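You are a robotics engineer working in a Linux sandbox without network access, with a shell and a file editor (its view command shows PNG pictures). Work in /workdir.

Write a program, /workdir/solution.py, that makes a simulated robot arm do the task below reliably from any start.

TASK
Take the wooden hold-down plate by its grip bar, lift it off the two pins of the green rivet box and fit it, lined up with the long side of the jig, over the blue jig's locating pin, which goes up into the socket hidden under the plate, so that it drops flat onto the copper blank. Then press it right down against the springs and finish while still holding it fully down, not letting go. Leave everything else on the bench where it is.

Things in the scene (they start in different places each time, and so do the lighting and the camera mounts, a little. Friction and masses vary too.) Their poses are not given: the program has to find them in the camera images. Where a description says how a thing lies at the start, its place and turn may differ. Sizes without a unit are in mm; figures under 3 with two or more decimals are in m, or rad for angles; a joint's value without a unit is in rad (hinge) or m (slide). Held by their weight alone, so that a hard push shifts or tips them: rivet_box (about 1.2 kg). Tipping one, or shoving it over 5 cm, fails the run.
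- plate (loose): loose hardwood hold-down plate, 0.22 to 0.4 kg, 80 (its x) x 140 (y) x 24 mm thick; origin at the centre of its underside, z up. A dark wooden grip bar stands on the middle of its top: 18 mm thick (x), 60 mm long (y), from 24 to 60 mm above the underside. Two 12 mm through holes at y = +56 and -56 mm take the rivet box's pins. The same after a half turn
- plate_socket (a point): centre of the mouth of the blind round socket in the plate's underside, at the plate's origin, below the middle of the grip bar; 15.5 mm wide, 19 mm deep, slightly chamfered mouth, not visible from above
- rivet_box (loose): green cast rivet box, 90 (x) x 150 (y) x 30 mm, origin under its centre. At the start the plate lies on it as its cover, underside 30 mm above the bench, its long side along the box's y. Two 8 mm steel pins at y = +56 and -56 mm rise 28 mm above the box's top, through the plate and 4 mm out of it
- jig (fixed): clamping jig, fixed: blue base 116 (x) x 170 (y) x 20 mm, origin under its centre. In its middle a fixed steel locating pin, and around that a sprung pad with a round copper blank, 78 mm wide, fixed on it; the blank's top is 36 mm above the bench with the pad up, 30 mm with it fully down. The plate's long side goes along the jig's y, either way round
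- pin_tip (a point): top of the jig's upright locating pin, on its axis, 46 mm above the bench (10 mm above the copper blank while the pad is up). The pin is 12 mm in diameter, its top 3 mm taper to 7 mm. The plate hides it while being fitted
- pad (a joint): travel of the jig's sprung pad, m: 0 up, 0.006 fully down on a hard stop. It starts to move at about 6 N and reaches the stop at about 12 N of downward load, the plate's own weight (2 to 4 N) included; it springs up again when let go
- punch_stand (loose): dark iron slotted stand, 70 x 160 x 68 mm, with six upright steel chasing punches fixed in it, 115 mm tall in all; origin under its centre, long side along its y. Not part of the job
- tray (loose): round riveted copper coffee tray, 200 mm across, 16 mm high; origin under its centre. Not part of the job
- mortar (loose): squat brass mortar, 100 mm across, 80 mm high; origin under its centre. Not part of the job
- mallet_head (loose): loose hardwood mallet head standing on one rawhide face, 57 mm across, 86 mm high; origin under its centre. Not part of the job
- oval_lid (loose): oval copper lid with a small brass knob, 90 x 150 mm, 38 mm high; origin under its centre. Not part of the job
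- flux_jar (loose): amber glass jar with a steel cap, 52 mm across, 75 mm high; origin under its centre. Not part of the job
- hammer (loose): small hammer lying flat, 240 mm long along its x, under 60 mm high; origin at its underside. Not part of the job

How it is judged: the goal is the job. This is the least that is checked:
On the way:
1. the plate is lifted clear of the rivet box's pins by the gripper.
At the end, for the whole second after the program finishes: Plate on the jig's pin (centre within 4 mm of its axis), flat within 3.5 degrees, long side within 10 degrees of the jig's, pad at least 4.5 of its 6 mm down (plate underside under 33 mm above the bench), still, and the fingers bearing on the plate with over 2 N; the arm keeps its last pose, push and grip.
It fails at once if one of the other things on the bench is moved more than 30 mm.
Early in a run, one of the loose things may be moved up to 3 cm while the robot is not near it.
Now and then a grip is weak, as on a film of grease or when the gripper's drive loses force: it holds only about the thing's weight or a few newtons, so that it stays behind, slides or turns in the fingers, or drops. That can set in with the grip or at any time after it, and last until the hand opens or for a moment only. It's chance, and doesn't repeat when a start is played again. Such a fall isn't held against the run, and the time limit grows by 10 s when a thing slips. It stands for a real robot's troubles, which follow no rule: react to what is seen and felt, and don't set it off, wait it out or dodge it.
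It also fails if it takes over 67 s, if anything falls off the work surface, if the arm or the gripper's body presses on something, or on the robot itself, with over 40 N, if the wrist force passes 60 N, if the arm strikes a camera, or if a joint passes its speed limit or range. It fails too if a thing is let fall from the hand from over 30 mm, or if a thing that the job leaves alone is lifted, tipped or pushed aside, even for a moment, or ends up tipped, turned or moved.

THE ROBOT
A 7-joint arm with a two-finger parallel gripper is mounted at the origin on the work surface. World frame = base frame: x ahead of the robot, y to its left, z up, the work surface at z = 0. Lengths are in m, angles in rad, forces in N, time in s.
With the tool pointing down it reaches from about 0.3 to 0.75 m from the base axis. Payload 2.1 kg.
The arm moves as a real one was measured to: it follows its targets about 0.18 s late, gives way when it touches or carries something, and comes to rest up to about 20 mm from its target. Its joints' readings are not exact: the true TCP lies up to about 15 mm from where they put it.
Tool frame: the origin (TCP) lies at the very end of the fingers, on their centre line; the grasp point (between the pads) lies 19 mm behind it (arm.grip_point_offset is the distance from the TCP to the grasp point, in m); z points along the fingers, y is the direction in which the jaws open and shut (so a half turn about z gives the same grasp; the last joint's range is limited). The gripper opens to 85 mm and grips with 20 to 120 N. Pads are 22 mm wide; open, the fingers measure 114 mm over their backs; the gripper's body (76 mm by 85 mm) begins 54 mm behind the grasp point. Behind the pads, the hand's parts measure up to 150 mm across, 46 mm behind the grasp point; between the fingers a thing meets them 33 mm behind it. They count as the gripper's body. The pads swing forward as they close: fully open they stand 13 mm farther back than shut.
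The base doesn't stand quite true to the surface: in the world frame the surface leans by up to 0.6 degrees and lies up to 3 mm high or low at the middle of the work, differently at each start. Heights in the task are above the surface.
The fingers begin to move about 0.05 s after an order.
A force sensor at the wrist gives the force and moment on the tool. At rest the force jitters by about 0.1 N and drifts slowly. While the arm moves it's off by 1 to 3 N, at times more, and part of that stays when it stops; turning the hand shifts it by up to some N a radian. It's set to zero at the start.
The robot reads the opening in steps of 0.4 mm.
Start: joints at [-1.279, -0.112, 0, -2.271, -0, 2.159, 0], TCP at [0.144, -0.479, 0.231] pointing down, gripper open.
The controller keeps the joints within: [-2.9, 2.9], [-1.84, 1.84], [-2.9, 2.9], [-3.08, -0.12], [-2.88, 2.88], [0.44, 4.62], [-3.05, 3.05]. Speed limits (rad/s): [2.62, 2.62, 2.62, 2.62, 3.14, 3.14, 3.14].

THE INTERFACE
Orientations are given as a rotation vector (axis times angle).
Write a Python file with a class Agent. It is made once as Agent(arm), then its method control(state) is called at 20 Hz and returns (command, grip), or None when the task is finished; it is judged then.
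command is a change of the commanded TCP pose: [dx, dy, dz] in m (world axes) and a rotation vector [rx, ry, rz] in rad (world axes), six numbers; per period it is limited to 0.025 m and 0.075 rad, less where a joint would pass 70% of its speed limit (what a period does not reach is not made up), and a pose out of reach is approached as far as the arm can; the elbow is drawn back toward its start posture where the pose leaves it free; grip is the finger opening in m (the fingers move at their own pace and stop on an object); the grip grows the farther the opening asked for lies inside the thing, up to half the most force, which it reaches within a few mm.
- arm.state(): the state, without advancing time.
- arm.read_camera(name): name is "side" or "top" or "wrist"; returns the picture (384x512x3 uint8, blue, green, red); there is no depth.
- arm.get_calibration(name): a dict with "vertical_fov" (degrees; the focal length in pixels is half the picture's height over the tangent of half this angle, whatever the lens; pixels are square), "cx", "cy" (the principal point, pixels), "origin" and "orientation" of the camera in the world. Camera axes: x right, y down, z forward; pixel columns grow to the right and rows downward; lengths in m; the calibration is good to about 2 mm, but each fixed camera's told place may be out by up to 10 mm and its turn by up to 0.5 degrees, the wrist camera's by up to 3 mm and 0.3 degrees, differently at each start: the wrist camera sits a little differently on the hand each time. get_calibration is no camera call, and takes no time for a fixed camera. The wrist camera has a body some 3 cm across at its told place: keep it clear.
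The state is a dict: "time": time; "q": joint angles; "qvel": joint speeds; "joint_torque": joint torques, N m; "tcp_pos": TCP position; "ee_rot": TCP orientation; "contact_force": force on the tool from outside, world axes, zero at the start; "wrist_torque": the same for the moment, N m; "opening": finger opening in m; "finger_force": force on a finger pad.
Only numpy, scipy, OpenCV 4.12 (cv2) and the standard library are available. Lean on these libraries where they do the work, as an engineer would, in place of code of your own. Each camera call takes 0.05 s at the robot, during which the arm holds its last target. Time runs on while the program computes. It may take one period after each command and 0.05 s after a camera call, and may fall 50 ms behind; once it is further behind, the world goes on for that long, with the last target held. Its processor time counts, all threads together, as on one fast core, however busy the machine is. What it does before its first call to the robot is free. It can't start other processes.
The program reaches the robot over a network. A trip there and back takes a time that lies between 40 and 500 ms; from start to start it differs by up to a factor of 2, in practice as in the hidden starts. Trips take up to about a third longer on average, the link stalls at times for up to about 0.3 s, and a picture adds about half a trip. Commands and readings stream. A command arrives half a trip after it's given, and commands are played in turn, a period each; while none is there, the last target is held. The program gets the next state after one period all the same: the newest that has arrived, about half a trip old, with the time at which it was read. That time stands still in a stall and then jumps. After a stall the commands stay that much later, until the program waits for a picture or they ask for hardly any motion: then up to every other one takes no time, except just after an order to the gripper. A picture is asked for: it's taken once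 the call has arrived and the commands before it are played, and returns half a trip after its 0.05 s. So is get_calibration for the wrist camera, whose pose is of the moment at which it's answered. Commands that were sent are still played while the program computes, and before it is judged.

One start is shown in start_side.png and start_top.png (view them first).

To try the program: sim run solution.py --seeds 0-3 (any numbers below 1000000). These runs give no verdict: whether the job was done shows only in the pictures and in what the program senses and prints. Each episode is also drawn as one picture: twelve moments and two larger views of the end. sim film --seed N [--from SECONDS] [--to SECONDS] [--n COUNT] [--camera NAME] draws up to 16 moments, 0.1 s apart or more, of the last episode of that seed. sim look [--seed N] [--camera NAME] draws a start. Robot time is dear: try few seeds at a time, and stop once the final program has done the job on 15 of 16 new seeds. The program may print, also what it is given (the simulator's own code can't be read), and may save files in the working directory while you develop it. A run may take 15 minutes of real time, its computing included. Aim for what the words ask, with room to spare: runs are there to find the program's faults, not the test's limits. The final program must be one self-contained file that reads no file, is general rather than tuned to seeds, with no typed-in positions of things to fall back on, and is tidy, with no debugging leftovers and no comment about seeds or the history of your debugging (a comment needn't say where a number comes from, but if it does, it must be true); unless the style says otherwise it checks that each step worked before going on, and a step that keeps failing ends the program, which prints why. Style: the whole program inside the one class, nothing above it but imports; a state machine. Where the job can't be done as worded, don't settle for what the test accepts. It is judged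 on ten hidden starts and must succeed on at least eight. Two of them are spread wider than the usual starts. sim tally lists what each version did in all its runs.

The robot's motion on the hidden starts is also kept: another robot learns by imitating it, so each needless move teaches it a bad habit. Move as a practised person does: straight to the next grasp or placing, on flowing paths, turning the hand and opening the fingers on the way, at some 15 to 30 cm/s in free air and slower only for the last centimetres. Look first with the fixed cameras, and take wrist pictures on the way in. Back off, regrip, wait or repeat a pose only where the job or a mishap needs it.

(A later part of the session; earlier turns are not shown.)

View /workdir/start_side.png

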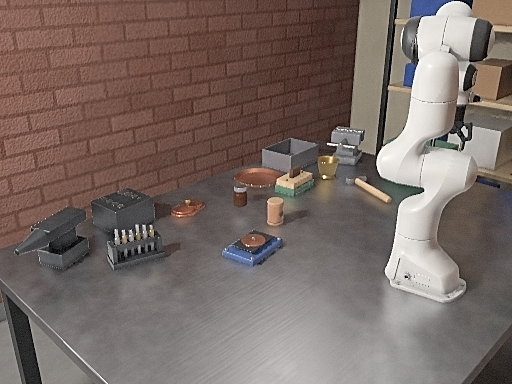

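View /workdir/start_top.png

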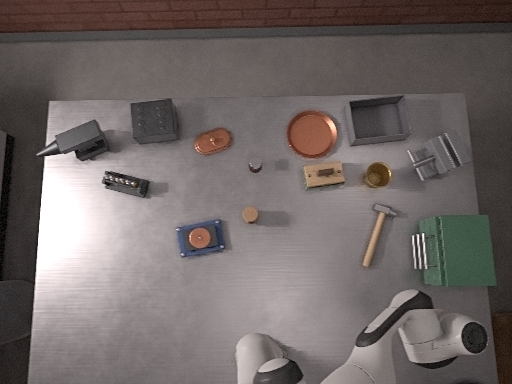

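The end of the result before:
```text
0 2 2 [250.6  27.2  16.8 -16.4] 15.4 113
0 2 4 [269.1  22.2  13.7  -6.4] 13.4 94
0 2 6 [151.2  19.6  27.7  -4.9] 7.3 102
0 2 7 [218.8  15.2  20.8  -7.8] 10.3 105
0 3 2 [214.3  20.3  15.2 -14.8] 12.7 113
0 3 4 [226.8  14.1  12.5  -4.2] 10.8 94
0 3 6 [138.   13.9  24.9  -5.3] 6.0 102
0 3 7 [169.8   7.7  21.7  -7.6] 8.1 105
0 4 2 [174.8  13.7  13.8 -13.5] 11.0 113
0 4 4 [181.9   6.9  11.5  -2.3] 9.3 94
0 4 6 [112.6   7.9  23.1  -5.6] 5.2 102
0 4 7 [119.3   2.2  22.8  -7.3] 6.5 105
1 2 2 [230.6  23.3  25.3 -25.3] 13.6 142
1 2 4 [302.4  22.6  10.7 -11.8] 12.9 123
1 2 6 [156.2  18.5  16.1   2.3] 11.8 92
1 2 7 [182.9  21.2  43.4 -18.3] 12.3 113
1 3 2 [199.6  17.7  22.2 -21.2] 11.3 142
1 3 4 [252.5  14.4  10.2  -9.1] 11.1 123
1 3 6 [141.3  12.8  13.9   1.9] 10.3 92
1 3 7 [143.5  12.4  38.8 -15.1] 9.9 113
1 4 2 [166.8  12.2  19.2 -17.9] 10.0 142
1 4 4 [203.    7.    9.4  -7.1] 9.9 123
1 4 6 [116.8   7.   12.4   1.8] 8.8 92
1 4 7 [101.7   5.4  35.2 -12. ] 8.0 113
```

```bash
cd /workdir; cat > solution.py <<'E'
import cv2
import numpy as np
from scipy.optimize import least_squares
from scipy.spatial.transform import Rotation


class Agent:
    """Moves the hold-down plate from the rivet box onto the jig's pin and presses it down.

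    A state machine, one method per state, run once per control period:

        survey -> approach -> descend -> close -> carry -> lower -> press -> done
                     ^                                       ^        |
                     +---- recover (plate lost or missed)    +--------+ (pin missed)

    The top camera finds the plate and the jig roughly. The wrist camera then sees the held
    plate and the jig in one picture, so that the errors of its mount and of the joint
    readings cancel. Poses are 4x4 matrices; units are m, rad, N and s.
    """

    PERIOD = 0.05
    TIME_LIMIT = 65.0
    SLIP_ALLOWANCE = 10.0
    MAX_TRIES = 4

    # Half width, half length and height of the two outlines; half sizes of their middles.
    PLATE = {"size": (0.040, 0.070, 0.024), "middle": (0.009, 0.030), "colour": "wood"}
    JIG = {"size": (0.058, 0.085, 0.019), "middle": (0.040, 0.060), "colour": "blue"}
    BOX_TOP = 0.030
    BAR = 0.018
    PIN_TIP = 0.046
    PAD_DOWN = 0.030

    LOOK_HEIGHT = 0.145      # fingertips above the bench for the first wrist picture
    TIP_GAP = 0.004          # fingertips above the plate's top when gripping
    JAWS_OPEN = 0.050
    CARRY_HEIGHT = 0.130     # plate's underside, above the tallest thing on the bench
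    PEEK = 0.022             # stopping this far short shows the jig's end beside the plate
    PIN_GAP = 0.008          # underside above the pin's tip for the last picture
    PUSH = 27.0
    SPEED = 0.21             # mean speed of a long stroke
    TURN_RATE = 0.88         # mean rate of a long turn
    PICTURE_AGE = 0.085      # a picture is about this much older than the state after it

    # Modified Denavit-Hartenberg table (a, d, alpha in quarter turns), for the Jacobian.
    LINKS = ((0, 0.333, 0), (0, 0, -1), (0, 0.316, 1), (0.0825, 0, 1),
             (-0.0825, 0.384, -1), (0, 0, 1), (0.088, 0, 1))
    # Lead given to each joint's target: a little less than friction holds it back.
    FRICTION = np.array([0.003, 0.011, 0.003, 0.011, 0.011, 0.011, 0.018])
    # The tool's frame in the frame of a gripped plate: x along the bar, z down.
    GRIP_AXES = np.array([[0.0, 1, 0], [1, 0, 0], [0, 0, -1]])
    # Spread (x, y, z, turns about x, y, z) allowed to a fitted pose, in the thing's own axes.
    LYING_FLAT = np.array([0.03, 0.03, 0.01, 0.004, 0.004, 0.2])
    ON_KNOWN_PLANE = np.array([0.03, 0.03, 0.0005, 0.001, 0.001, 0.2])
    LYING_ANYHOW = np.array([0.03, 0.03, 0.03, 0.2, 0.2, 0.2])
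    IN_FINGERS = np.array([0.003, 0.02, 0.02, 0.1, 0.005, 0.02])

    def __init__(self, arm):
        self.arm = arm
        self.phase, self.ticks = "survey", 0
        self.tries = {}
        self.deadline = self.TIME_LIMIT
        self.grip = self.JAWS_OPEN
        self.strokes = []
        self.lead = np.zeros(6)
        self.trim = np.zeros(3)
        self.touching = False
        self.holding = False
        self.disturbed = False
        self.jaws_sighted = False
        self.jig_sighted = False
        self.aim = np.zeros(2)
        self.plate = self.jig = self.in_hand = self.force_zero = None
        self.sense(arm.state())
        self.ref, self.goal, self.sent = self.tool.copy(), self.tool.copy(), self.tool.copy()
        self.wrist_lens = arm.get_calibration("wrist")
        self.mount = np.linalg.inv(self.tool) @ self.lens_pose(self.wrist_lens)

    def control(self, state):
        self.sense(state)
        self.ticks += 1
        if state["time"] > self.deadline:
            self.give_up(f"out of time in state '{self.phase}'")
        elif self.holding and state["opening"] < self.BAR - 0.005:
            self.deadline = self.TIME_LIMIT + self.SLIP_ALLOWANCE
            self.start_recovery("the plate slipped out of the fingers")
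        else:
            getattr(self, self.phase)()
        if self.phase in ("done", "failed"):
            return None
        return self.servo(), self.grip

    # ------------------------------------------------------------------ states

    def survey(self):
        """Find the plate and the jig with the top camera."""
        view = self.top_view()
        self.plate = self.find_on_bench(view, self.PLATE, self.BOX_TOP)
        self.jig = self.find_on_bench(view, self.JIG, 0.0)
        if self.plate is not None and self.jig is not None:
            self.start_approach()
        else:
            self.retry("the top camera does not show both the plate and the jig")

    def start_approach(self):
        """Swing over to the plate, turning the hand on the way."""
        self.plate, turn = self.best_way_round(self.plate)
        above = self.level(self.plate) @ self.grip_pose()
        above[2, 3] = self.LOOK_HEIGHT
        start, end = self.goal[:3, 3].copy(), above[:3, 3]
        time = self.travel_time(end - start, turn)
        self.move_to(above, time, turn=turn)
        nearest = min(np.linspace(start[:2], end[:2], 21), key=np.linalg.norm)
        radius = np.linalg.norm(nearest)
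        if radius < min(0.38, np.linalg.norm(start[:2]), np.linalg.norm(end[:2])):
            bow = np.r_[nearest / radius * (0.38 - radius), np.zeros(4)]
            self.add_stroke(bow, time / 2)
            self.add_stroke(-bow, time / 2, delay=time / 2)
        self.enter("approach")

    def approach(self):
        """On arriving above the plate, measure it with the wrist camera."""
        if not self.slowed(0.06):
            return
        view = self.wrist_view()
        plate = self.find_near(view, self.PLATE, self.plate, 0.06, self.plate_spread())
        if plate is None:
            self.start_recovery("the plate is not under the hand")
        else:
            self.start_descent(plate)

    def start_descent(self, plate):
        """Line up over the bar in the first part of the way down."""
        self.plate = self.level(plate) if self.tilt(plate) < 0.05 else plate
        if self.tilt(plate) > 0.6:
            return self.give_up("the plate lies too steeply to be gripped by its bar")
        grasp = self.plate @ self.grip_pose()
        above = grasp @ self.shift(z=-min(0.08, self.goal[2, 3] - grasp[2, 3]))
        step = self.difference(above, self.goal)
        time = self.travel_time(step[:3], np.linalg.norm(step[3:]))
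        self.move_to(above, time)
        self.move_to(grasp, 0.9, delay=time - 0.5)
        self.force_zero = self.state["contact_force"].copy()
        self.enter("descend")

    def descend(self):
        """Check that the bar stands midway between the fingers, then close them."""
        if np.linalg.norm(self.force()) > 14:
            return self.start_recovery("the fingers met something on the way down")
        if not self.settled(0.0015, 0.003):
            return
        view = self.wrist_view()
        plate = self.fit(view, self.PLATE, self.plate, self.plate_spread(), (14, 5, 3))
        if plate is None:
            return self.start_recovery("the plate is not between the fingers")
        self.in_hand = np.linalg.inv(view["tool"]) @ plate
        along, across, depth = self.in_hand[:3, 3]
        gap = depth - self.PLATE["size"][2]
        if abs(across) < 0.0028 and abs(along) < 0.006 and abs(gap - self.TIP_GAP) < 0.004:
            self.grip = 0.0
            self.enter("close")
        elif self.retry("the fingers are not lined up with the bar"):
            self.plate[:3, 3] = plate[:3, 3]
            self.move_to(self.plate @ self.grip_pose(), 0.35)
            self.enter("descend")

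    def close(self):
        """Wait for the fingers to stop on the bar."""
        opening = self.state["opening"]
        if abs(opening - self.BAR) < 0.004 and (self.state["finger_force"] > 25 or self.ticks > 18):
            self.holding = True
            self.start_carry()
        elif self.ticks > 40 or opening < self.BAR - 0.005:
            self.start_recovery("the fingers did not close on the bar")

    def start_carry(self):
        """Rise straight off the pins, then curve over to just short of the jig."""
        self.ref[:3, 3] = self.goal[:3, 3] = self.tool[:3, 3]
        self.jig, turn = self.jig_way_round(self.plate, self.state["q"][6])
        far = np.linalg.norm(self.jig[:2, 3] - self.plate[:2, 3]) > 0.03
        height = max(self.CARRY_HEIGHT if far else 0.07, self.plate[2, 3] + 0.02)
        lifted = self.shift(z=height - self.plate[2, 3]) @ self.goal
        self.move_to(lifted, 1.1)
        over = self.level(self.jig) @ self.grip_pose() @ self.shift(x=self.PEEK)
        over[2, 3] = lifted[2, 3]
        time = self.travel_time(over[:3, 3] - lifted[:3, 3], turn)
        self.move_to(over, time, delay=0.65, turn=turn)
        self.enter("carry")

    def carry(self):
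        """On arriving, measure the jig and the held plate, and start down."""
        if not self.slowed(0.06):
            return
        view = self.wrist_view()
        if not self.sight_held_plate(view):
            return
        jig = self.find_near(view, self.JIG, self.jig, 0.045, self.LYING_FLAT)
        if jig is not None:
            self.jig = self.level(jig)
            self.move_to(self.placing(self.goal[2, 3] - self.in_hand[2, 3]), 0.6)
            self.move_to(self.placing(self.jig[2, 3] + self.PIN_TIP + self.PIN_GAP), 0.9, delay=0.05)
            self.enter("lower")
        elif self.retry("the jig does not show beside the plate"):
            seen = view["blue"].sum() > 1500
            self.move_to(self.goal @ self.shift(x=-0.015 if seen else 0.022), 0.5)

    def lower(self):
        """Just above the pin, check that the socket is over it."""
        if not self.settled(0.002, 0.005):
            return
        view = self.wrist_view()
        if not self.sight_held_plate(view):
            return
        jig = self.fit(view, self.JIG, self.jig, self.LYING_FLAT, (12, 5, 3))
        if jig is not None:
            self.jig = self.level(jig)
        hover = self.placing(self.jig[2, 3] + self.PIN_TIP + self.PIN_GAP)
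        miss = self.difference(hover, view["tool"])
        if np.linalg.norm(miss[:2]) < 0.003 and np.linalg.norm(miss[3:]) < 0.05:
            hover[2, 3] = self.goal[2, 3]
            self.move_to(hover, 0.2)
            self.force_zero = self.state["contact_force"].copy()
            self.enter("press")
        elif self.retry("the socket is not over the pin", limit=8):
            self.move_to(hover, 0.4)
            self.enter("lower")

    def press(self):
        """Go down under force control until the pad is on its stop."""
        push = self.force()[2]
        height = (self.tool @ self.in_hand)[2, 3] - self.jig[2, 3]
        self.touching = self.touching or push > 5 or height < self.PIN_TIP - 0.003
        sink = np.clip(0.002 * (self.PUSH + 3 - push), -0.02, 0.04) * min(1, self.ticks / 5)
        self.ref[2, 3] -= sink * self.PERIOD
        self.goal[2, 3] -= sink * self.PERIOD
        if push > 17 and height > self.PIN_TIP - 0.004 and self.speed < 0.005:
            self.back_off("the plate rests on top of the pin")
        elif push > self.PUSH - 2 and self.speed < 0.004:
            self.enter("confirm")
        elif self.ticks > 120 or height < self.PAD_DOWN - 0.035:
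            self.back_off("the push does not build up")

    def confirm(self):
        """Hold the push and check in a picture that the plate is seated."""
        if self.ticks < 4:
            return
        view = self.wrist_view()
        if not self.sight_held_plate(view):
            return
        jig = self.fit(view, self.JIG, self.jig, self.LYING_FLAT, (12, 5, 3))
        seat = np.linalg.inv(self.jig if jig is None else jig) @ view["tool"] @ self.in_hand
        if (np.linalg.norm(seat[:2, 3]) > 0.005 or seat[2, 3] > self.PAD_DOWN + 0.007
                or abs(self.yaw(seat)) > 0.14):
            self.back_off("the plate is not seated on the pin")
        elif self.force()[2] < self.PUSH - 5:
            self.enter("press")
        else:
            print(f"Plate seated on the pin and held down with {self.force()[2]:.0f} N.")
            self.enter("done")

    def back_off(self, reason):
        """Lift the plate just off the pin, to measure and try again."""
        if self.retry(reason):
            self.touching = False
            self.strokes.clear()
            self.goal = self.ref.copy()
            hover = self.tool.copy()
            hover[2, 3] = self.jig[2, 3] + self.PIN_TIP + self.PIN_GAP + self.in_hand[2, 3]
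            self.move_to(hover, 0.7)
            self.enter("lower")

    def start_recovery(self, reason):
        """Stop, open the hand and rise to where the wrist camera can look for the plate."""
        if not self.retry(reason):
            return
        self.holding = self.touching = False
        self.disturbed = True
        self.grip = self.JAWS_OPEN
        self.strokes.clear()
        self.goal = self.ref.copy()
        stop = self.level(self.ref @ np.linalg.inv(self.grip_pose())) @ self.grip_pose()
        stop[:3, 3] = (*self.ref[:2, 3], max(self.ref[2, 3], self.LOOK_HEIGHT))
        self.move_to(stop, 0.7)
        self.enter("recover")

    def recover(self):
        """Look for the plate with the wrist camera, then with the top camera."""
        if not self.slowed(0.02):
            return
        view = self.wrist_view()
        centre = self.tool[:2, 3]
        for height in (self.BOX_TOP, 0.0):
            guess = self.search(view, self.PLATE, height, centre, (0.18, 0.18), np.arange(0, np.pi, 0.15))
            plate = None if guess is None else self.fit(view, self.PLATE, guess, self.LYING_ANYHOW)
            if plate is not None:
                self.plate, turn = self.best_way_round(plate)
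                if abs(turn) < 0.5 and np.linalg.norm(plate[:2, 3] - centre) < 0.04:
                    return self.start_descent(self.plate)
                return self.start_approach()
        plate = self.find_on_bench(self.top_view(), self.PLATE, 0.01)
        if plate is not None:
            self.plate = plate
            self.start_approach()
        elif self.retry("the plate is nowhere to be seen", limit=3):
            aside = self.goal.copy()
            aside[:3, 3] += (0, -0.15 if centre[1] < 0.2 else 0.12, 0.05)
            self.move_to(aside, 0.9)

    # ------------------------------------------------------------------ bookkeeping

    def enter(self, phase):
        self.phase, self.ticks = phase, 0

    def retry(self, reason, limit=MAX_TRIES):
        """Count a mishap; returns whether the step may be tried again."""
        self.tries[reason] = self.tries.get(reason, 0) + 1
        if self.tries[reason] > limit:
            self.give_up(f"{reason}, again and again")
            return False
        print(f"{self.state['time']:.1f} s: {reason}; trying again.")
        return True

    def give_up(self, reason):
        print(f"Stopped: {reason}.")
        self.enter("failed")

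    def sense(self, state):
        self.state = state
        self.tool = self.pose(state["tcp_pos"], state["ee_rot"])
        self.jacobian = self.tool_jacobian(state["q"], state["tcp_pos"])
        self.twist = self.jacobian @ state["qvel"]
        self.speed = np.linalg.norm(self.twist[:3])

    def force(self):
        return self.state["contact_force"] - self.force_zero

    def plate_spread(self):
        return self.LYING_ANYHOW if self.disturbed else self.LYING_FLAT

    # ------------------------------------------------------------------ planning

    def grip_pose(self):
        """The tool's pose in the frame of a well gripped plate."""
        pose = self.shift(z=self.PLATE["size"][2] + self.TIP_GAP)
        pose[:3, :3] = self.GRIP_AXES
        return pose

    def placing(self, height):
        """The tool pose that holds the plate level over the pin, its underside at this height."""
        plate = self.jig.copy()
        plate[2, 3] = height
        tool = plate @ np.linalg.inv(self.in_hand)
        if self.tilt(tool @ np.linalg.inv(self.grip_pose())) < 0.02:
            tool[:3, :3] = (self.level(tool @ np.linalg.inv(self.grip_pose())) @ self.grip_pose())[:3, :3]
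            tool[:3, 3] = plate[:3, 3] - tool[:3, :3] @ self.in_hand[:3, 3]
        return tool

    def ways_round(self, start, last_joint, target):
        """Half turns of a target, each with the turn from start and the last joint's angle there."""
        swing = np.arctan2(target[1, 3], target[0, 3]) - np.arctan2(start[1, 3], start[0, 3])
        least = (self.yaw(target) - self.yaw(start) + np.pi / 2) % np.pi - np.pi / 2
        for turn in (least, least - np.pi, least + np.pi):
            spin = self.yaw(start) + turn - self.yaw(target)
            if abs(last_joint + swing - turn) < 2.8:
                yield target @ self.pose(np.zeros(3), (0, 0, spin)), turn, last_joint + swing - turn

    def jig_way_round(self, plate, last_joint):
        """The jig's pose that needs the least turn of the plate, and that turn."""
        return min(self.ways_round(plate, last_joint, self.jig), key=lambda way: abs(way[1]))[:2]

    def best_way_round(self, plate):
        """The plate's pose and the hand's turn to it: little wrist motion, camera towards the jig."""
        def cost(way):
            pose, _, last_joint = way
            trailing = pose[:2, 1] @ (self.jig[:2, 3] - pose[:2, 3]) > 0
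            return (abs(last_joint - self.state["q"][6]) + 1.5 * trailing
                    + 2 * abs(self.jig_way_round(pose, last_joint)[1]))

        start = self.goal @ np.linalg.inv(self.grip_pose())
        return min(self.ways_round(start, self.state["q"][6], plate), key=cost)[:2]

    def travel_time(self, step, turn):
        return max(0.5, 0.3 + np.linalg.norm(step) / self.SPEED, abs(turn) / self.TURN_RATE)

    # ------------------------------------------------------------------ motion

    def add_stroke(self, step, time, delay=0.0):
        """Strokes are smooth moves of the reference pose; those that overlap add up."""
        self.strokes.append({"step": step, "time": time, "clock": -delay})

    def move_to(self, pose, time, delay=0.0, turn=None):
        """Add a stroke to a pose; a turn about the vertical, if given, may pass half a circle."""
        step = self.difference(pose, self.goal)
        if turn is not None:
            spin = np.array([0, 0, 0, 0, 0, turn])
            self.add_stroke(spin, time, delay)
            step[3:] = self.difference(pose, self.moved(self.goal, spin))[3:]
        self.add_stroke(step, time, delay)
        self.goal = pose.copy()

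    def slowed(self, speed):
        return not self.strokes and self.speed < speed and np.linalg.norm(self.twist[3:]) < 3 * speed

    def settled(self, sideways, upright):
        """Whether the hand is at its goal, or has had a second to get there."""
        if self.strokes:
            self.ticks = 0
        error = self.goal[:3, 3] - self.tool[:3, 3]
        there = np.linalg.norm(error[:2]) < sideways and abs(error[2]) < upright
        return self.slowed(0.025) and (there or self.ticks > 20)

    def servo(self):
        """Advance the reference; returns the command that makes the arm follow it."""
        for stroke in self.strokes:
            share = np.clip((stroke["clock"] + np.array([0, self.PERIOD])) / stroke["time"], 0, 1)
            self.ref = self.moved(self.ref, stroke["step"] * np.diff(share ** 2 * (3 - 2 * share)))
            stroke["clock"] += self.PERIOD
        self.strokes = [s for s in self.strokes if s["clock"] < s["time"] - 1e-9]
        if not self.strokes:
            self.ref = self.goal.copy()
        if not self.touching:
            error = self.difference(self.ref, self.tool)
            behind = np.clip(np.linalg.pinv(self.jacobian) @ error / 0.003, -1, 1)
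            self.lead += 0.35 * (self.jacobian @ (self.FRICTION * behind) - self.lead)
            if self.slowed(0.012) and self.phase in ("descend", "lower"):
                self.trim = np.clip(self.trim + 0.12 * error[:3], -0.015, 0.015)
        target = self.moved(self.ref, self.lead + np.r_[self.trim, 0, 0, 0])
        command = self.difference(target, self.sent)
        command /= max(1, np.linalg.norm(command[:3]) / 0.024, np.linalg.norm(command[3:]) / 0.074)
        self.sent = self.moved(self.sent, command)
        return command

    def tool_jacobian(self, joints, tcp):
        frame, axes, origins = np.eye(4), [], []
        for (a, d, twist), angle in zip(self.LINKS, joints):
            frame = frame @ self.pose((a, 0, 0), (twist * np.pi / 2, 0, 0)) @ self.pose((0, 0, d), (0, 0, angle))
            axes.append(frame[:3, 2])
            origins.append(frame[:3, 3])
        return np.hstack([np.cross(axes, tcp - np.array(origins)), axes]).T

    # ------------------------------------------------------------------ vision

    def top_view(self):
        lens = self.arm.get_calibration("top")
        view = self.make_view(self.arm.read_camera("top"), lens, self.lens_pose(lens))
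        return view

    def wrist_view(self):
        """A wrist picture, with the tool's pose when it was taken and the gripper masked."""
        picture = self.arm.read_camera("wrist")
        self.sense(self.arm.state())
        tool = self.moved(self.tool, -self.PICTURE_AGE * self.twist)
        view = self.make_view(picture, self.wrist_lens, tool @ self.mount)
        view["tool"] = tool
        if not self.jaws_sighted and abs(self.state["opening"] - self.JAWS_OPEN) < 0.002:
            self.sight_jaws(view)
        half = self.state["opening"] / 2
        parts = [[(x, y, z) for x in (-0.04, 0.04) for y in (-0.045, 0.045) for z in (-0.058, -0.08)]]
        for side in (-1, 1):
            rings = ((0.0, 0.014, half - 0.003, half + 0.013), (-0.035, 0.016, half - 0.003, half + 0.03),
                     (-0.065, 0.022, 0.0, 0.078))
            parts.append([(x, side * y, z) for z, w, *ys in rings for x in (-w, w) for y in ys])
        for part in parts:
            self.hide(view, self.transform(tool, np.array(part)))
        return view

    def make_view(self, picture, lens, pose):
        """Colour maps of a picture, white balanced on its grey parts."""
        smooth = cv2.GaussianBlur(picture.astype(np.float32), (0, 0), 0.7)
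        blue, green, red = cv2.split(cv2.log(smooth + 6))
        warm, yellow = red - green, green - blue
        for tint in (warm, yellow):
            sample = tint[60:330:4, 60:450:4]
            grey = sample[abs(sample) < 0.09]
            tint -= np.median(grey) if grey.size else 0

        def ramp(value, low, high):
            return np.clip((value - low) / (high - low), 0, 1)

        return {"pose": pose, "picture": smooth, "centre": np.array([lens["cx"], lens["cy"]]),
                "focal": picture.shape[0] / 2 / np.tan(np.radians(lens["vertical_fov"]) / 2),
                "clear": np.ones(picture.shape[:2], np.float32),
                "wood": (ramp(yellow, 0.05, 0.12) * ramp(yellow, 0.7, 0.55) * ramp(warm, 0.02, 0.07)
                         * ramp(warm - yellow, 0.1, 0.04)),
                "blue": ramp(-warm - yellow, 0.1, 0.22) * ramp(-yellow, 0.04, 0.11)}

    def sight_jaws(self, view):
        """Correct the camera's sideways place on the hand from where the two pads appear."""
        half = self.state["opening"] / 2
        offsets = np.arange(-0.006, 0.006, 0.0002)
        along = np.linspace(-0.002, 0.006, 10)
        edges = []
        for side in (-1, 1):
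            x, y = np.meshgrid(along, side * (half + offsets), indexing="ij")
            points = self.transform(view["tool"], np.dstack([x, y, np.full_like(x, -0.004)]))
            light = np.log(self.sample(view["picture"], self.project(view, points)).mean(axis=(0, 2)) + 20)
            edges.append(offsets[np.argmin(np.gradient(light))])
        if abs(edges[0] + edges[1]) < 0.003:
            self.mount[1, 3] -= (edges[1] - edges[0]) / 2
            view["pose"] = view["tool"] @ self.mount
            self.jaws_sighted = True

    def sight_held_plate(self, view):
        """Measure how the plate sits in the fingers and mask it; returns whether it was seen."""
        plate = self.fit(view, self.PLATE, view["tool"] @ self.in_hand, self.IN_FINGERS)
        if plate is None:
            self.retry("the plate does not show in the fingers")
            return False
        self.in_hand = np.linalg.inv(view["tool"]) @ plate
        w, l, h = self.PLATE["size"]
        corners = [(x, y, z) for x in (-w, w) for y in (-l, l) for z in (0, h)]
        self.hide(view, self.transform(plate, np.array(corners)))
        return True

    def find_on_bench(self, view, thing, height):
        """A thing's pose anywhere within the arm's reach, or None."""
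        guess = self.search(view, thing, height, (0.5, 0.0), (0.3, 0.6), np.arange(0, np.pi, np.pi / 18), 0.005)
        return None if guess is None else self.fit(view, thing, guess, self.ON_KNOWN_PLANE, (4, 2, 2))

    def find_near(self, view, thing, expected, reach, spread):
        """A thing's pose near where it is expected, or None."""
        yaws = self.yaw(expected) + np.linspace(-0.21, 0.21, 7)
        guess = self.search(view, thing, expected[2, 3], expected[:2, 3], (reach, reach), yaws)
        if guess is None:
            return None
        guess[:3, :3] = guess[:3, :3] @ self.level(expected)[:3, :3].T @ expected[:3, :3]
        return self.fit(view, thing, guess, spread)

    def search(self, view, thing, height, centre, reach, yaws, cell=0.003):
        """Rough level pose of a thing: template matching on a plan view of its colour map."""
        half = int(0.115 / cell)
        xs, ys = (c + cell * np.arange(-int(r / cell) - half, int(r / cell) + half + 1) for c, r in zip(centre, reach))
        x, y = np.meshgrid(xs, ys, indexing="ij")
        pixels = self.project(view, np.dstack([x, y, np.full_like(x, height + thing["size"][2])]))
        plan = self.sample((2 * view[thing["colour"]] - 1) * view["clear"], pixels)
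        u, v = cell * np.mgrid[-half:half + 1, -half:half + 1]
        best, pose = 0.0, None
        for yaw in yaws:
            across, along = abs(u * np.cos(yaw) + v * np.sin(yaw)), abs(v * np.cos(yaw) - u * np.sin(yaw))
            middle, body, margin = (np.clip(0.5 - np.maximum(across - size[0] - grow, along - size[1] - grow) / cell, 0, 1)
                                    for size, grow in ((thing["middle"], 0), (thing["size"], 0), (thing["size"], 0.01)))
            template = (body - middle) - (margin - body) - 0.3 * middle
            _, score, _, (j, i) = cv2.minMaxLoc(cv2.matchTemplate(plan, template.astype(np.float32), cv2.TM_CCORR))
            if score > best:
                best, pose = score, self.pose((xs[i + half], ys[j + half], height), (0, 0, yaw))
        return pose

    def fit(self, view, thing, guess, spread, reaches=(30, 12, 5, 3)):
        """Fit a thing's outline to the colour edges within some pixels of it; None if it does not fit."""
        def posed(change):
            return guess @ self.pose(change[:3] * spread[:3], change[3:] * spread[3:])

        change = np.zeros(6)
        for reach in reaches:
            points, sides, normals = self.outline(view, thing, posed(change))
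            pixels = self.project(view, self.transform(posed(change), points))
            offsets, found, visible = self.find_edges(view, thing, pixels, normals, reach)
            if found.sum() < 12:
                return None
            points, normals, edges = points[found], normals[found], (pixels + offsets[:, None] * normals)[found]

            def misfit(change):
                gaps = self.project(view, self.transform(posed(change), points)) - edges
                return np.r_[(gaps * normals).sum(axis=1), change]

            result = least_squares(misfit, change, loss="soft_l1", f_scale=max(0.5, reach / 8), max_nfev=8)
            change = result.x
        good = np.bincount(sides[found][abs(result.fun[:-6]) < 1.2], minlength=4)
        if good.sum() < 0.6 * visible.sum() or good[:2].min() < 2 or good[2:].max() < 8:
            return None
        return posed(change)

    def outline(self, view, thing, pose):
        """Points on a box's silhouette in its own frame, their sides and outward image normals."""
        size = thing["size"]
        eye = (np.linalg.inv(pose) @ view["pose"])[:3, 3]
        points, sides, normals = [], [], []
        for side, (axis, sign) in enumerate(((0, 1), (0, -1), (1, 1), (1, -1))):
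            length = size[1 - axis] - 0.003
            line = np.empty((int(length / 0.0012), 3))
            line[:, axis] = sign * size[axis]
            line[:, 1 - axis] = np.linspace(-length, length, len(line))
            line[:, 2] = 0 if sign * eye[axis] > size[axis] else size[2]
            first, last, inner = self.project(view, self.transform(pose, np.array([line[0], line[-1], (0, 0, line[0, 2])])))
            normal = np.array([last[1] - first[1], first[0] - last[0]])
            normal *= np.sign(normal @ (first - inner)) / np.linalg.norm(normal)
            points += list(line)
            sides += [side] * len(line)
            normals += [normal] * len(line)
        return np.array(points), np.array(sides), np.array(normals)

    def find_edges(self, view, thing, pixels, normals, reach):
        """Along each normal: the offset at which the thing's colour ends, whether found, whether in sight."""
        pad = 4
        steps = np.arange(-2 * reach - pad, 2 * reach + pad + 1) / 2
        rays = pixels[:, None] + steps[None, :, None] * normals[:, None]
        colour, clear = self.sample(view[thing["colour"]], rays), self.sample(view["clear"], rays) > 0.99
        bgr = self.sample(view["picture"], rays)
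        tint = (bgr[..., 2] - bgr[..., 0]) * (1 if thing["colour"] == "wood" else -1)
        inside, outside = slice(None, -2 * pad), slice(2 * pad, None)
        clear = clear[:, inside] & clear[:, outside]
        ends = (colour[:, inside] - colour[:, outside] > 0.4) & clear
        fall = np.where(ends, -np.gradient(tint, axis=1)[:, pad:-pad], 0)
        fall *= 1 - 0.5 * abs(steps[pad:-pad]) / reach if reach > 5 else 1
        return steps[pad:-pad][fall.argmax(axis=1)], fall.max(axis=1) > 0.5, clear[:, 2 * reach]

    def hide(self, view, points):
        """Mark the picture as blocked by the convex body with these corners."""
        hull = cv2.convexHull(np.round(self.project(view, points)).astype(np.int32))
        cv2.fillConvexPoly(view["clear"], hull, 0)
        cv2.polylines(view["clear"], [hull], True, 0, 3)

    def project(self, view, points):
        local = (points - view["pose"][:3, 3]) @ view["pose"][:3, :3]
        return view["centre"] + view["focal"] * local[..., :2] / np.maximum(local[..., 2:], 0.01)

    @staticmethod
    def sample(image, pixels):
        return cv2.remap(image, pixels.astype(np.float32), None, cv2.INTER_LINEAR)

    # ------------------------------------------------------------------ poses

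    @staticmethod
    def pose(position, rotvec):
        pose = np.eye(4)
        pose[:3, :3] = cv2.Rodrigues(np.array(rotvec, float))[0]
        pose[:3, 3] = position
        return pose

    def lens_pose(self, lens):
        return self.pose(lens["origin"], lens["orientation"])

    def shift(self, x=0.0, z=0.0):
        return self.pose((x, 0, z), (0, 0, 0))

    def level(self, pose):
        return self.pose(pose[:3, 3], (0, 0, self.yaw(pose)))

    def moved(self, pose, step):
        """A pose shifted, and turned about its own origin, by a step in world axes."""
        result = self.pose(pose[:3, 3] + step[:3], step[3:])
        result[:3, :3] = result[:3, :3] @ pose[:3, :3]
        return result

    @staticmethod
    def difference(end, start):
        """The step in world axes that takes one pose to another."""
        turn = Rotation.from_matrix(end[:3, :3] @ start[:3, :3].T).as_rotvec()
        return np.r_[end[:3, 3] - start[:3, 3], turn]

    @staticmethod
    def transform(pose, points):
        return points @ pose[:3, :3].T + pose[:3, 3]

    @staticmethod
    def yaw(pose):
        return np.arctan2(-pose[0, 1], pose[1, 1])

    @staticmethod
    def tilt(pose):
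        return np.arccos(np.clip(pose[2, 2], -1, 1))
E
cat > off.py <<'E'
import pickle,glob,time,numpy as np,cv2
from solution import Agent
from scipy.spatial.transform import Rotation as R
np.set_printoptions(precision=1,suppress=True,linewidth=200)
d0=pickle.load(open('d/p0_0.pkl','rb'))
class Arm:
    def __init__(s): s.st=d0['st'];s.im={};s.cal={'wrist':d0['wrist'][1],'top':d0['top'][1]}
    def state(s): return s.st
    def get_calibration(s,n): return s.cal[n]
    def read_camera(s,n): return s.im[n]
def ps(T): return 'None' if T is None else str(np.r_[T[:3,3]*1e3,R.from_matrix(T[:3,:3]).as_euler('xyz',degrees=True)])
def draw(a,v,things,z=1):
    o=v['picture'].copy();o[v['clear']<.5]=o[v['clear']<.5]*.7+(0,0,50)
    o=cv2.resize(o.clip(0,255).astype(np.uint8),None,fx=z,fy=z)
    for th,T in things:
        if T is None: continue
        P=a.outline(v,th,T)[0]
        for p in a.project(v,a.transform(T,P)): cv2.circle(o,tuple(((p+.5)*z-.5).round().astype(int).tolist()),0 if z==1 else 1,(0,255,0),-1)
    return o
if __name__=='__main__':
    arm=Arm();a=Agent(arm);O=[]
    for f in sorted(glob.glob('tops/*.png')):
        arm.im['top']=cv2.imread(f);t=time.process_time();v=a.top_view()
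        p=a.find_on_bench(v,a.PLATE,.03);j=a.find_on_bench(v,a.JIG,0)
        print(f,ps(p),ps(j),'%.2f'%(time.process_time()-t))
    for k in (0,1):
        log,pics,top=pickle.load(open(f'd/p1_{k}.pkl','rb'))
        arm=Arm();a=Agent(arm);arm.im['top'],arm.cal['top']=top;v=a.top_view()
        p=a.find_on_bench(v,a.PLATE,.03);j=a.find_on_bench(v,a.JIG,0);print(ps(p),ps(j))
        for i,(im,cal,s0,s1) in enumerate(pics):
            arm.im['wrist']=im;arm.st=s1;t=time.process_time();v=a.wrist_view()
            th,e=(a.PLATE,p) if i<2 else (a.JIG,j)
            T=a.find_near(v,th,e,.05,a.LYING_FLAT);t=time.process_time()-t
            print(ps(T),ps(a.fit(v,th,T,a.LYING_ANYHOW)),'%.3f'%t)
            if i in(1,4):O.append(draw(a,v,[(th,T)],2))
    cv2.imwrite('m.png',np.vstack([np.hstack(O[:2]),np.hstack(O[2:])]))
E
OMP_NUM_THREADS=1 python3 off.py
```

View /workdir/m.png

```text
tops/t100.png [572.6 271.4  30.    0.    0.  148.8] [ 482.3 -156.3    0.     0.     0.    28.3] 0.05
tops/t101.png [ 550.1 -244.1   30.    -0.    -0.     4.5] [616.3 305.8   0.1  -0.    0.  168.7] 0.05
tops/t102.png [437.2 278.8  29.9   0.    0.  166.3] [ 480.4 -171.7   -0.1    0.    -0.     4.6] 0.04
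tops/t103.png [ 488.9 -354.6   30.1   -0.    -0.    24.2] [510.1 320.5   0.1   0.   -0.   11.1] 0.05
tops/t104.png [553.7 167.9  30.1   0.   -0.  153.1] [561.4 -93.7   0.1   0.    0.  172.2] 0.05
tops/t105.png [587.7 289.   30.1   0.   -0.   -1.2] [ 567.1 -361.4    0.    -0.    -0.     0.6] 0.05
tops/t106.png [ 537.1 -253.2   30.     0.    -0.    -2. ] [506.  248.1  -0.    0.   -0.  159.6] 0.04
tops/t107.png [587.5 234.2  30.   -0.   -0.   15.5] [ 515.4 -257.3   -0.     0.     0.    32.4] 0.04
tops/t108.png [648.8 210.5  30.    0.    0.  167.6] [ 533.2 -219.3    0.1   -0.     0.    23.8] 0.04
tops/t109.png [ 618.7 -310.4   30.    -0.     0.   166. ] [607.6 362.6   0.1   0.    0.   -1.8] 0.04
tops/t110.png [ 583.5 -125.4   30.     0.    -0.    -0.5] [655.6 274.5   0.    0.   -0.   13.1] 0.04
tops/t111.png [403.2 121.4  30.   -0.   -0.   10.6] [ 613.4 -263.8   -0.     0.     0.    31.6] 0.04
tops/t112.png [541.5 240.1  30.   -0.   -0.  144.8] [ 466.3 -216.5    0.1    0.    -0.   161.9] 0.04
tops/t113.png [355.  255.8  30.    0.    0.    6.4] [ 549.1 -183.7    0.    -0.     0.   156.6] 0.04
tops/t114.png [ 512.7 -215.6   30.1   -0.     0.    12.2] [546.1 138.9   0.2  -0.    0.   -1.5] 0.04
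tops/t115.png [ 512.5 -170.6   30.1    0.     0.    21.8] [599.3 324.4   0.1  -0.    0.  172.3] 0.04
tops/t116.png [424.3 336.9  30.1  -0.    0.   31.4] [ 467.9 -100.4    0.2    0.     0.     3. ] 0.05
tops/t117.png [579.3 116.7  30.    0.    0.  169.8] [ 504.  -116.5    0.     0.    -0.   171.8] 0.04
tops/t118.png [ 562.9 -164.9   30.    -0.     0.   161.4] [490.4 152.9   0.1   0.    0.   29.9] 0.04
tops/t119.png [470.3 245.1  30.1  -0.   -0.  154.6] [ 540.4 -362.9    0.1    0.     0.   145.8] 0.05
tops/t120.png [594.6 289.   30.   -0.   -0.   10.2] [ 540.1 -196.9   -0.1   -0.    -0.   170.9] 0.04
tops/t121.png [411.8 325.7  30.    0.   -0.    5. ] [ 460.2 -215.8    0.     0.    -0.   172.2] 0.04
tops/t122.png [639.2 122.8  30.    0.    0.  160.2] [ 619.9 -136.6    0.    -0.    -0.   150.5] 0.04
tops/t123.png [ 387.5 -207.    30.     0.     0.   157.3] [511.4 194.8  -0.    0.   -0.  163.5] 0.04
tops/t124.png [ 528.3 -191.6   30.1   -0.     0.    16.3] [429.5 172.4   0.1  -0.    0.    5.8] 0.05
tops/t125.png [642.9 243.   30.   -0.    0.  158.5] [482.1 -80.7   0.1  -0.    0.   26. ] 0.04
tops/t126.png [451.7 303.   29.9  -0.   -0.   33. ] [ 548.2 -349.8   -0.     0.    -0.    29.4] 0.04
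tops/t127.png [401.  258.7  30.   -0.    0.   26.6] [ 510.6 -162.9    0.     0.     0.    20. ] 0.04
tops/t128.png [ 522.5 -128.3   30.    -0.     0.   172.8] [508.4 276.3   0.    0.   -0.   22.5] 0.04
tops/t129.png [ 589.6 -158.    30.    -0.    -0.    27.3] [591.6  90.8  -0.   -0.    0.  170.4] 0.04
tops/t130.png [ 445.  -265.    29.9   -0.     0.   171.7] [426.8  89.9  -0.1  -0.   -0.   -1.5] 0.05
tops/t131.png [441.1 242.   30.    0.    0.  154.2] [ 451.7 -162.5    0.    -0.     0.     3.1] 0.05
tops/t132.png [ 430.1 -170.3   30.1    0.    -0.    26.9] [374.3 259.7   0.1   0.    0.   30.5] 0.04
tops/t133.png [467.9 165.2  30.    0.   -0.    5. ] [ 500.  -310.2    0.     0.     0.    24.6] 0.04
tops/t134.png [ 483.7 -164.7   30.     0.     0.    18.8] [517.8 314.2   0.1   0.   -0.   10.2] 0.04
tops/t135.png [564.4 288.5  30.1  -0.   -0.   32.8] [ 535.1 -290.7   -0.     0.     0.    -0.8] 0.04
tops/t136.png [385.3 299.8  30.   -0.    0.  170.6] [ 584.3 -186.6    0.1   -0.     0.   159.6] 0.05
tops/t137.png [589.1  71.9  30.    0.   -0.    8.3] [ 495.1 -190.5   -0.    -0.    -0.   169.4] 0.04
tops/t138.png [610.5 266.3  30.    0.   -0.   29.8] [ 483.4 -272.4   -0.    -0.     0.   157.5] 0.04
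tops/t139.png [520.4 195.   30.   -0.   -0.  147.9] [ 625.  -249.6   -0.     0.    -0.   158.9] 0.04
[ 403.1 -126.1   30.    -0.    -0.    30.5] [578.1 206.2  -0.   -0.    0.  173.6]
[ 410.8 -157.8   35.1    0.    -0.    31.1] [ 412.5 -156.4   38.    -1.    -5.3   31.8] 0.023
[ 410.9 -155.6   34.    -0.    -0.    31.3] [ 411.8 -154.8   35.     0.    -3.1   31.6] 0.024
[593.  173.1  -0.2   0.   -0.  174.1] [592.9 173.2   0.3   0.1  -1.2 174.1] 0.026
[592.3 175.   -0.2   0.    0.  174.3] [592.7 175.   -0.4   0.    3.8 174.4] 0.024
[592.  175.7  -0.   -0.   -0.  174.4] [592.  175.7   0.4   0.4  -0.8 174.4] 0.024
[439.  265.7  30.1  -0.    0.  146.4] [493.5 -68.5   0.   -0.    0.   15.9]
[439.3 251.4  39.5   0.    0.  147.2] [439.1 251.5  39.6  -0.   -0.6 147.2] 0.024
[438.9 252.7  38.5   0.    0.  147.3] [438.9 252.8  38.5   0.1   0.  147.3] 0.026
[490.6 -86.9   1.8   0.    0.   16.4] [489.4 -87.2   4.4   0.9   9.7  16.4] 0.024
[490.9 -84.2   1.8   0.    0.   16.6] [491.  -84.3   2.3  -0.1  -1.3  16.6] 0.023
[491.  -83.6   1.8   0.   -0.   16.6] [491.4 -83.6   4.5  -0.3  -6.1  16.6] 0.023
```

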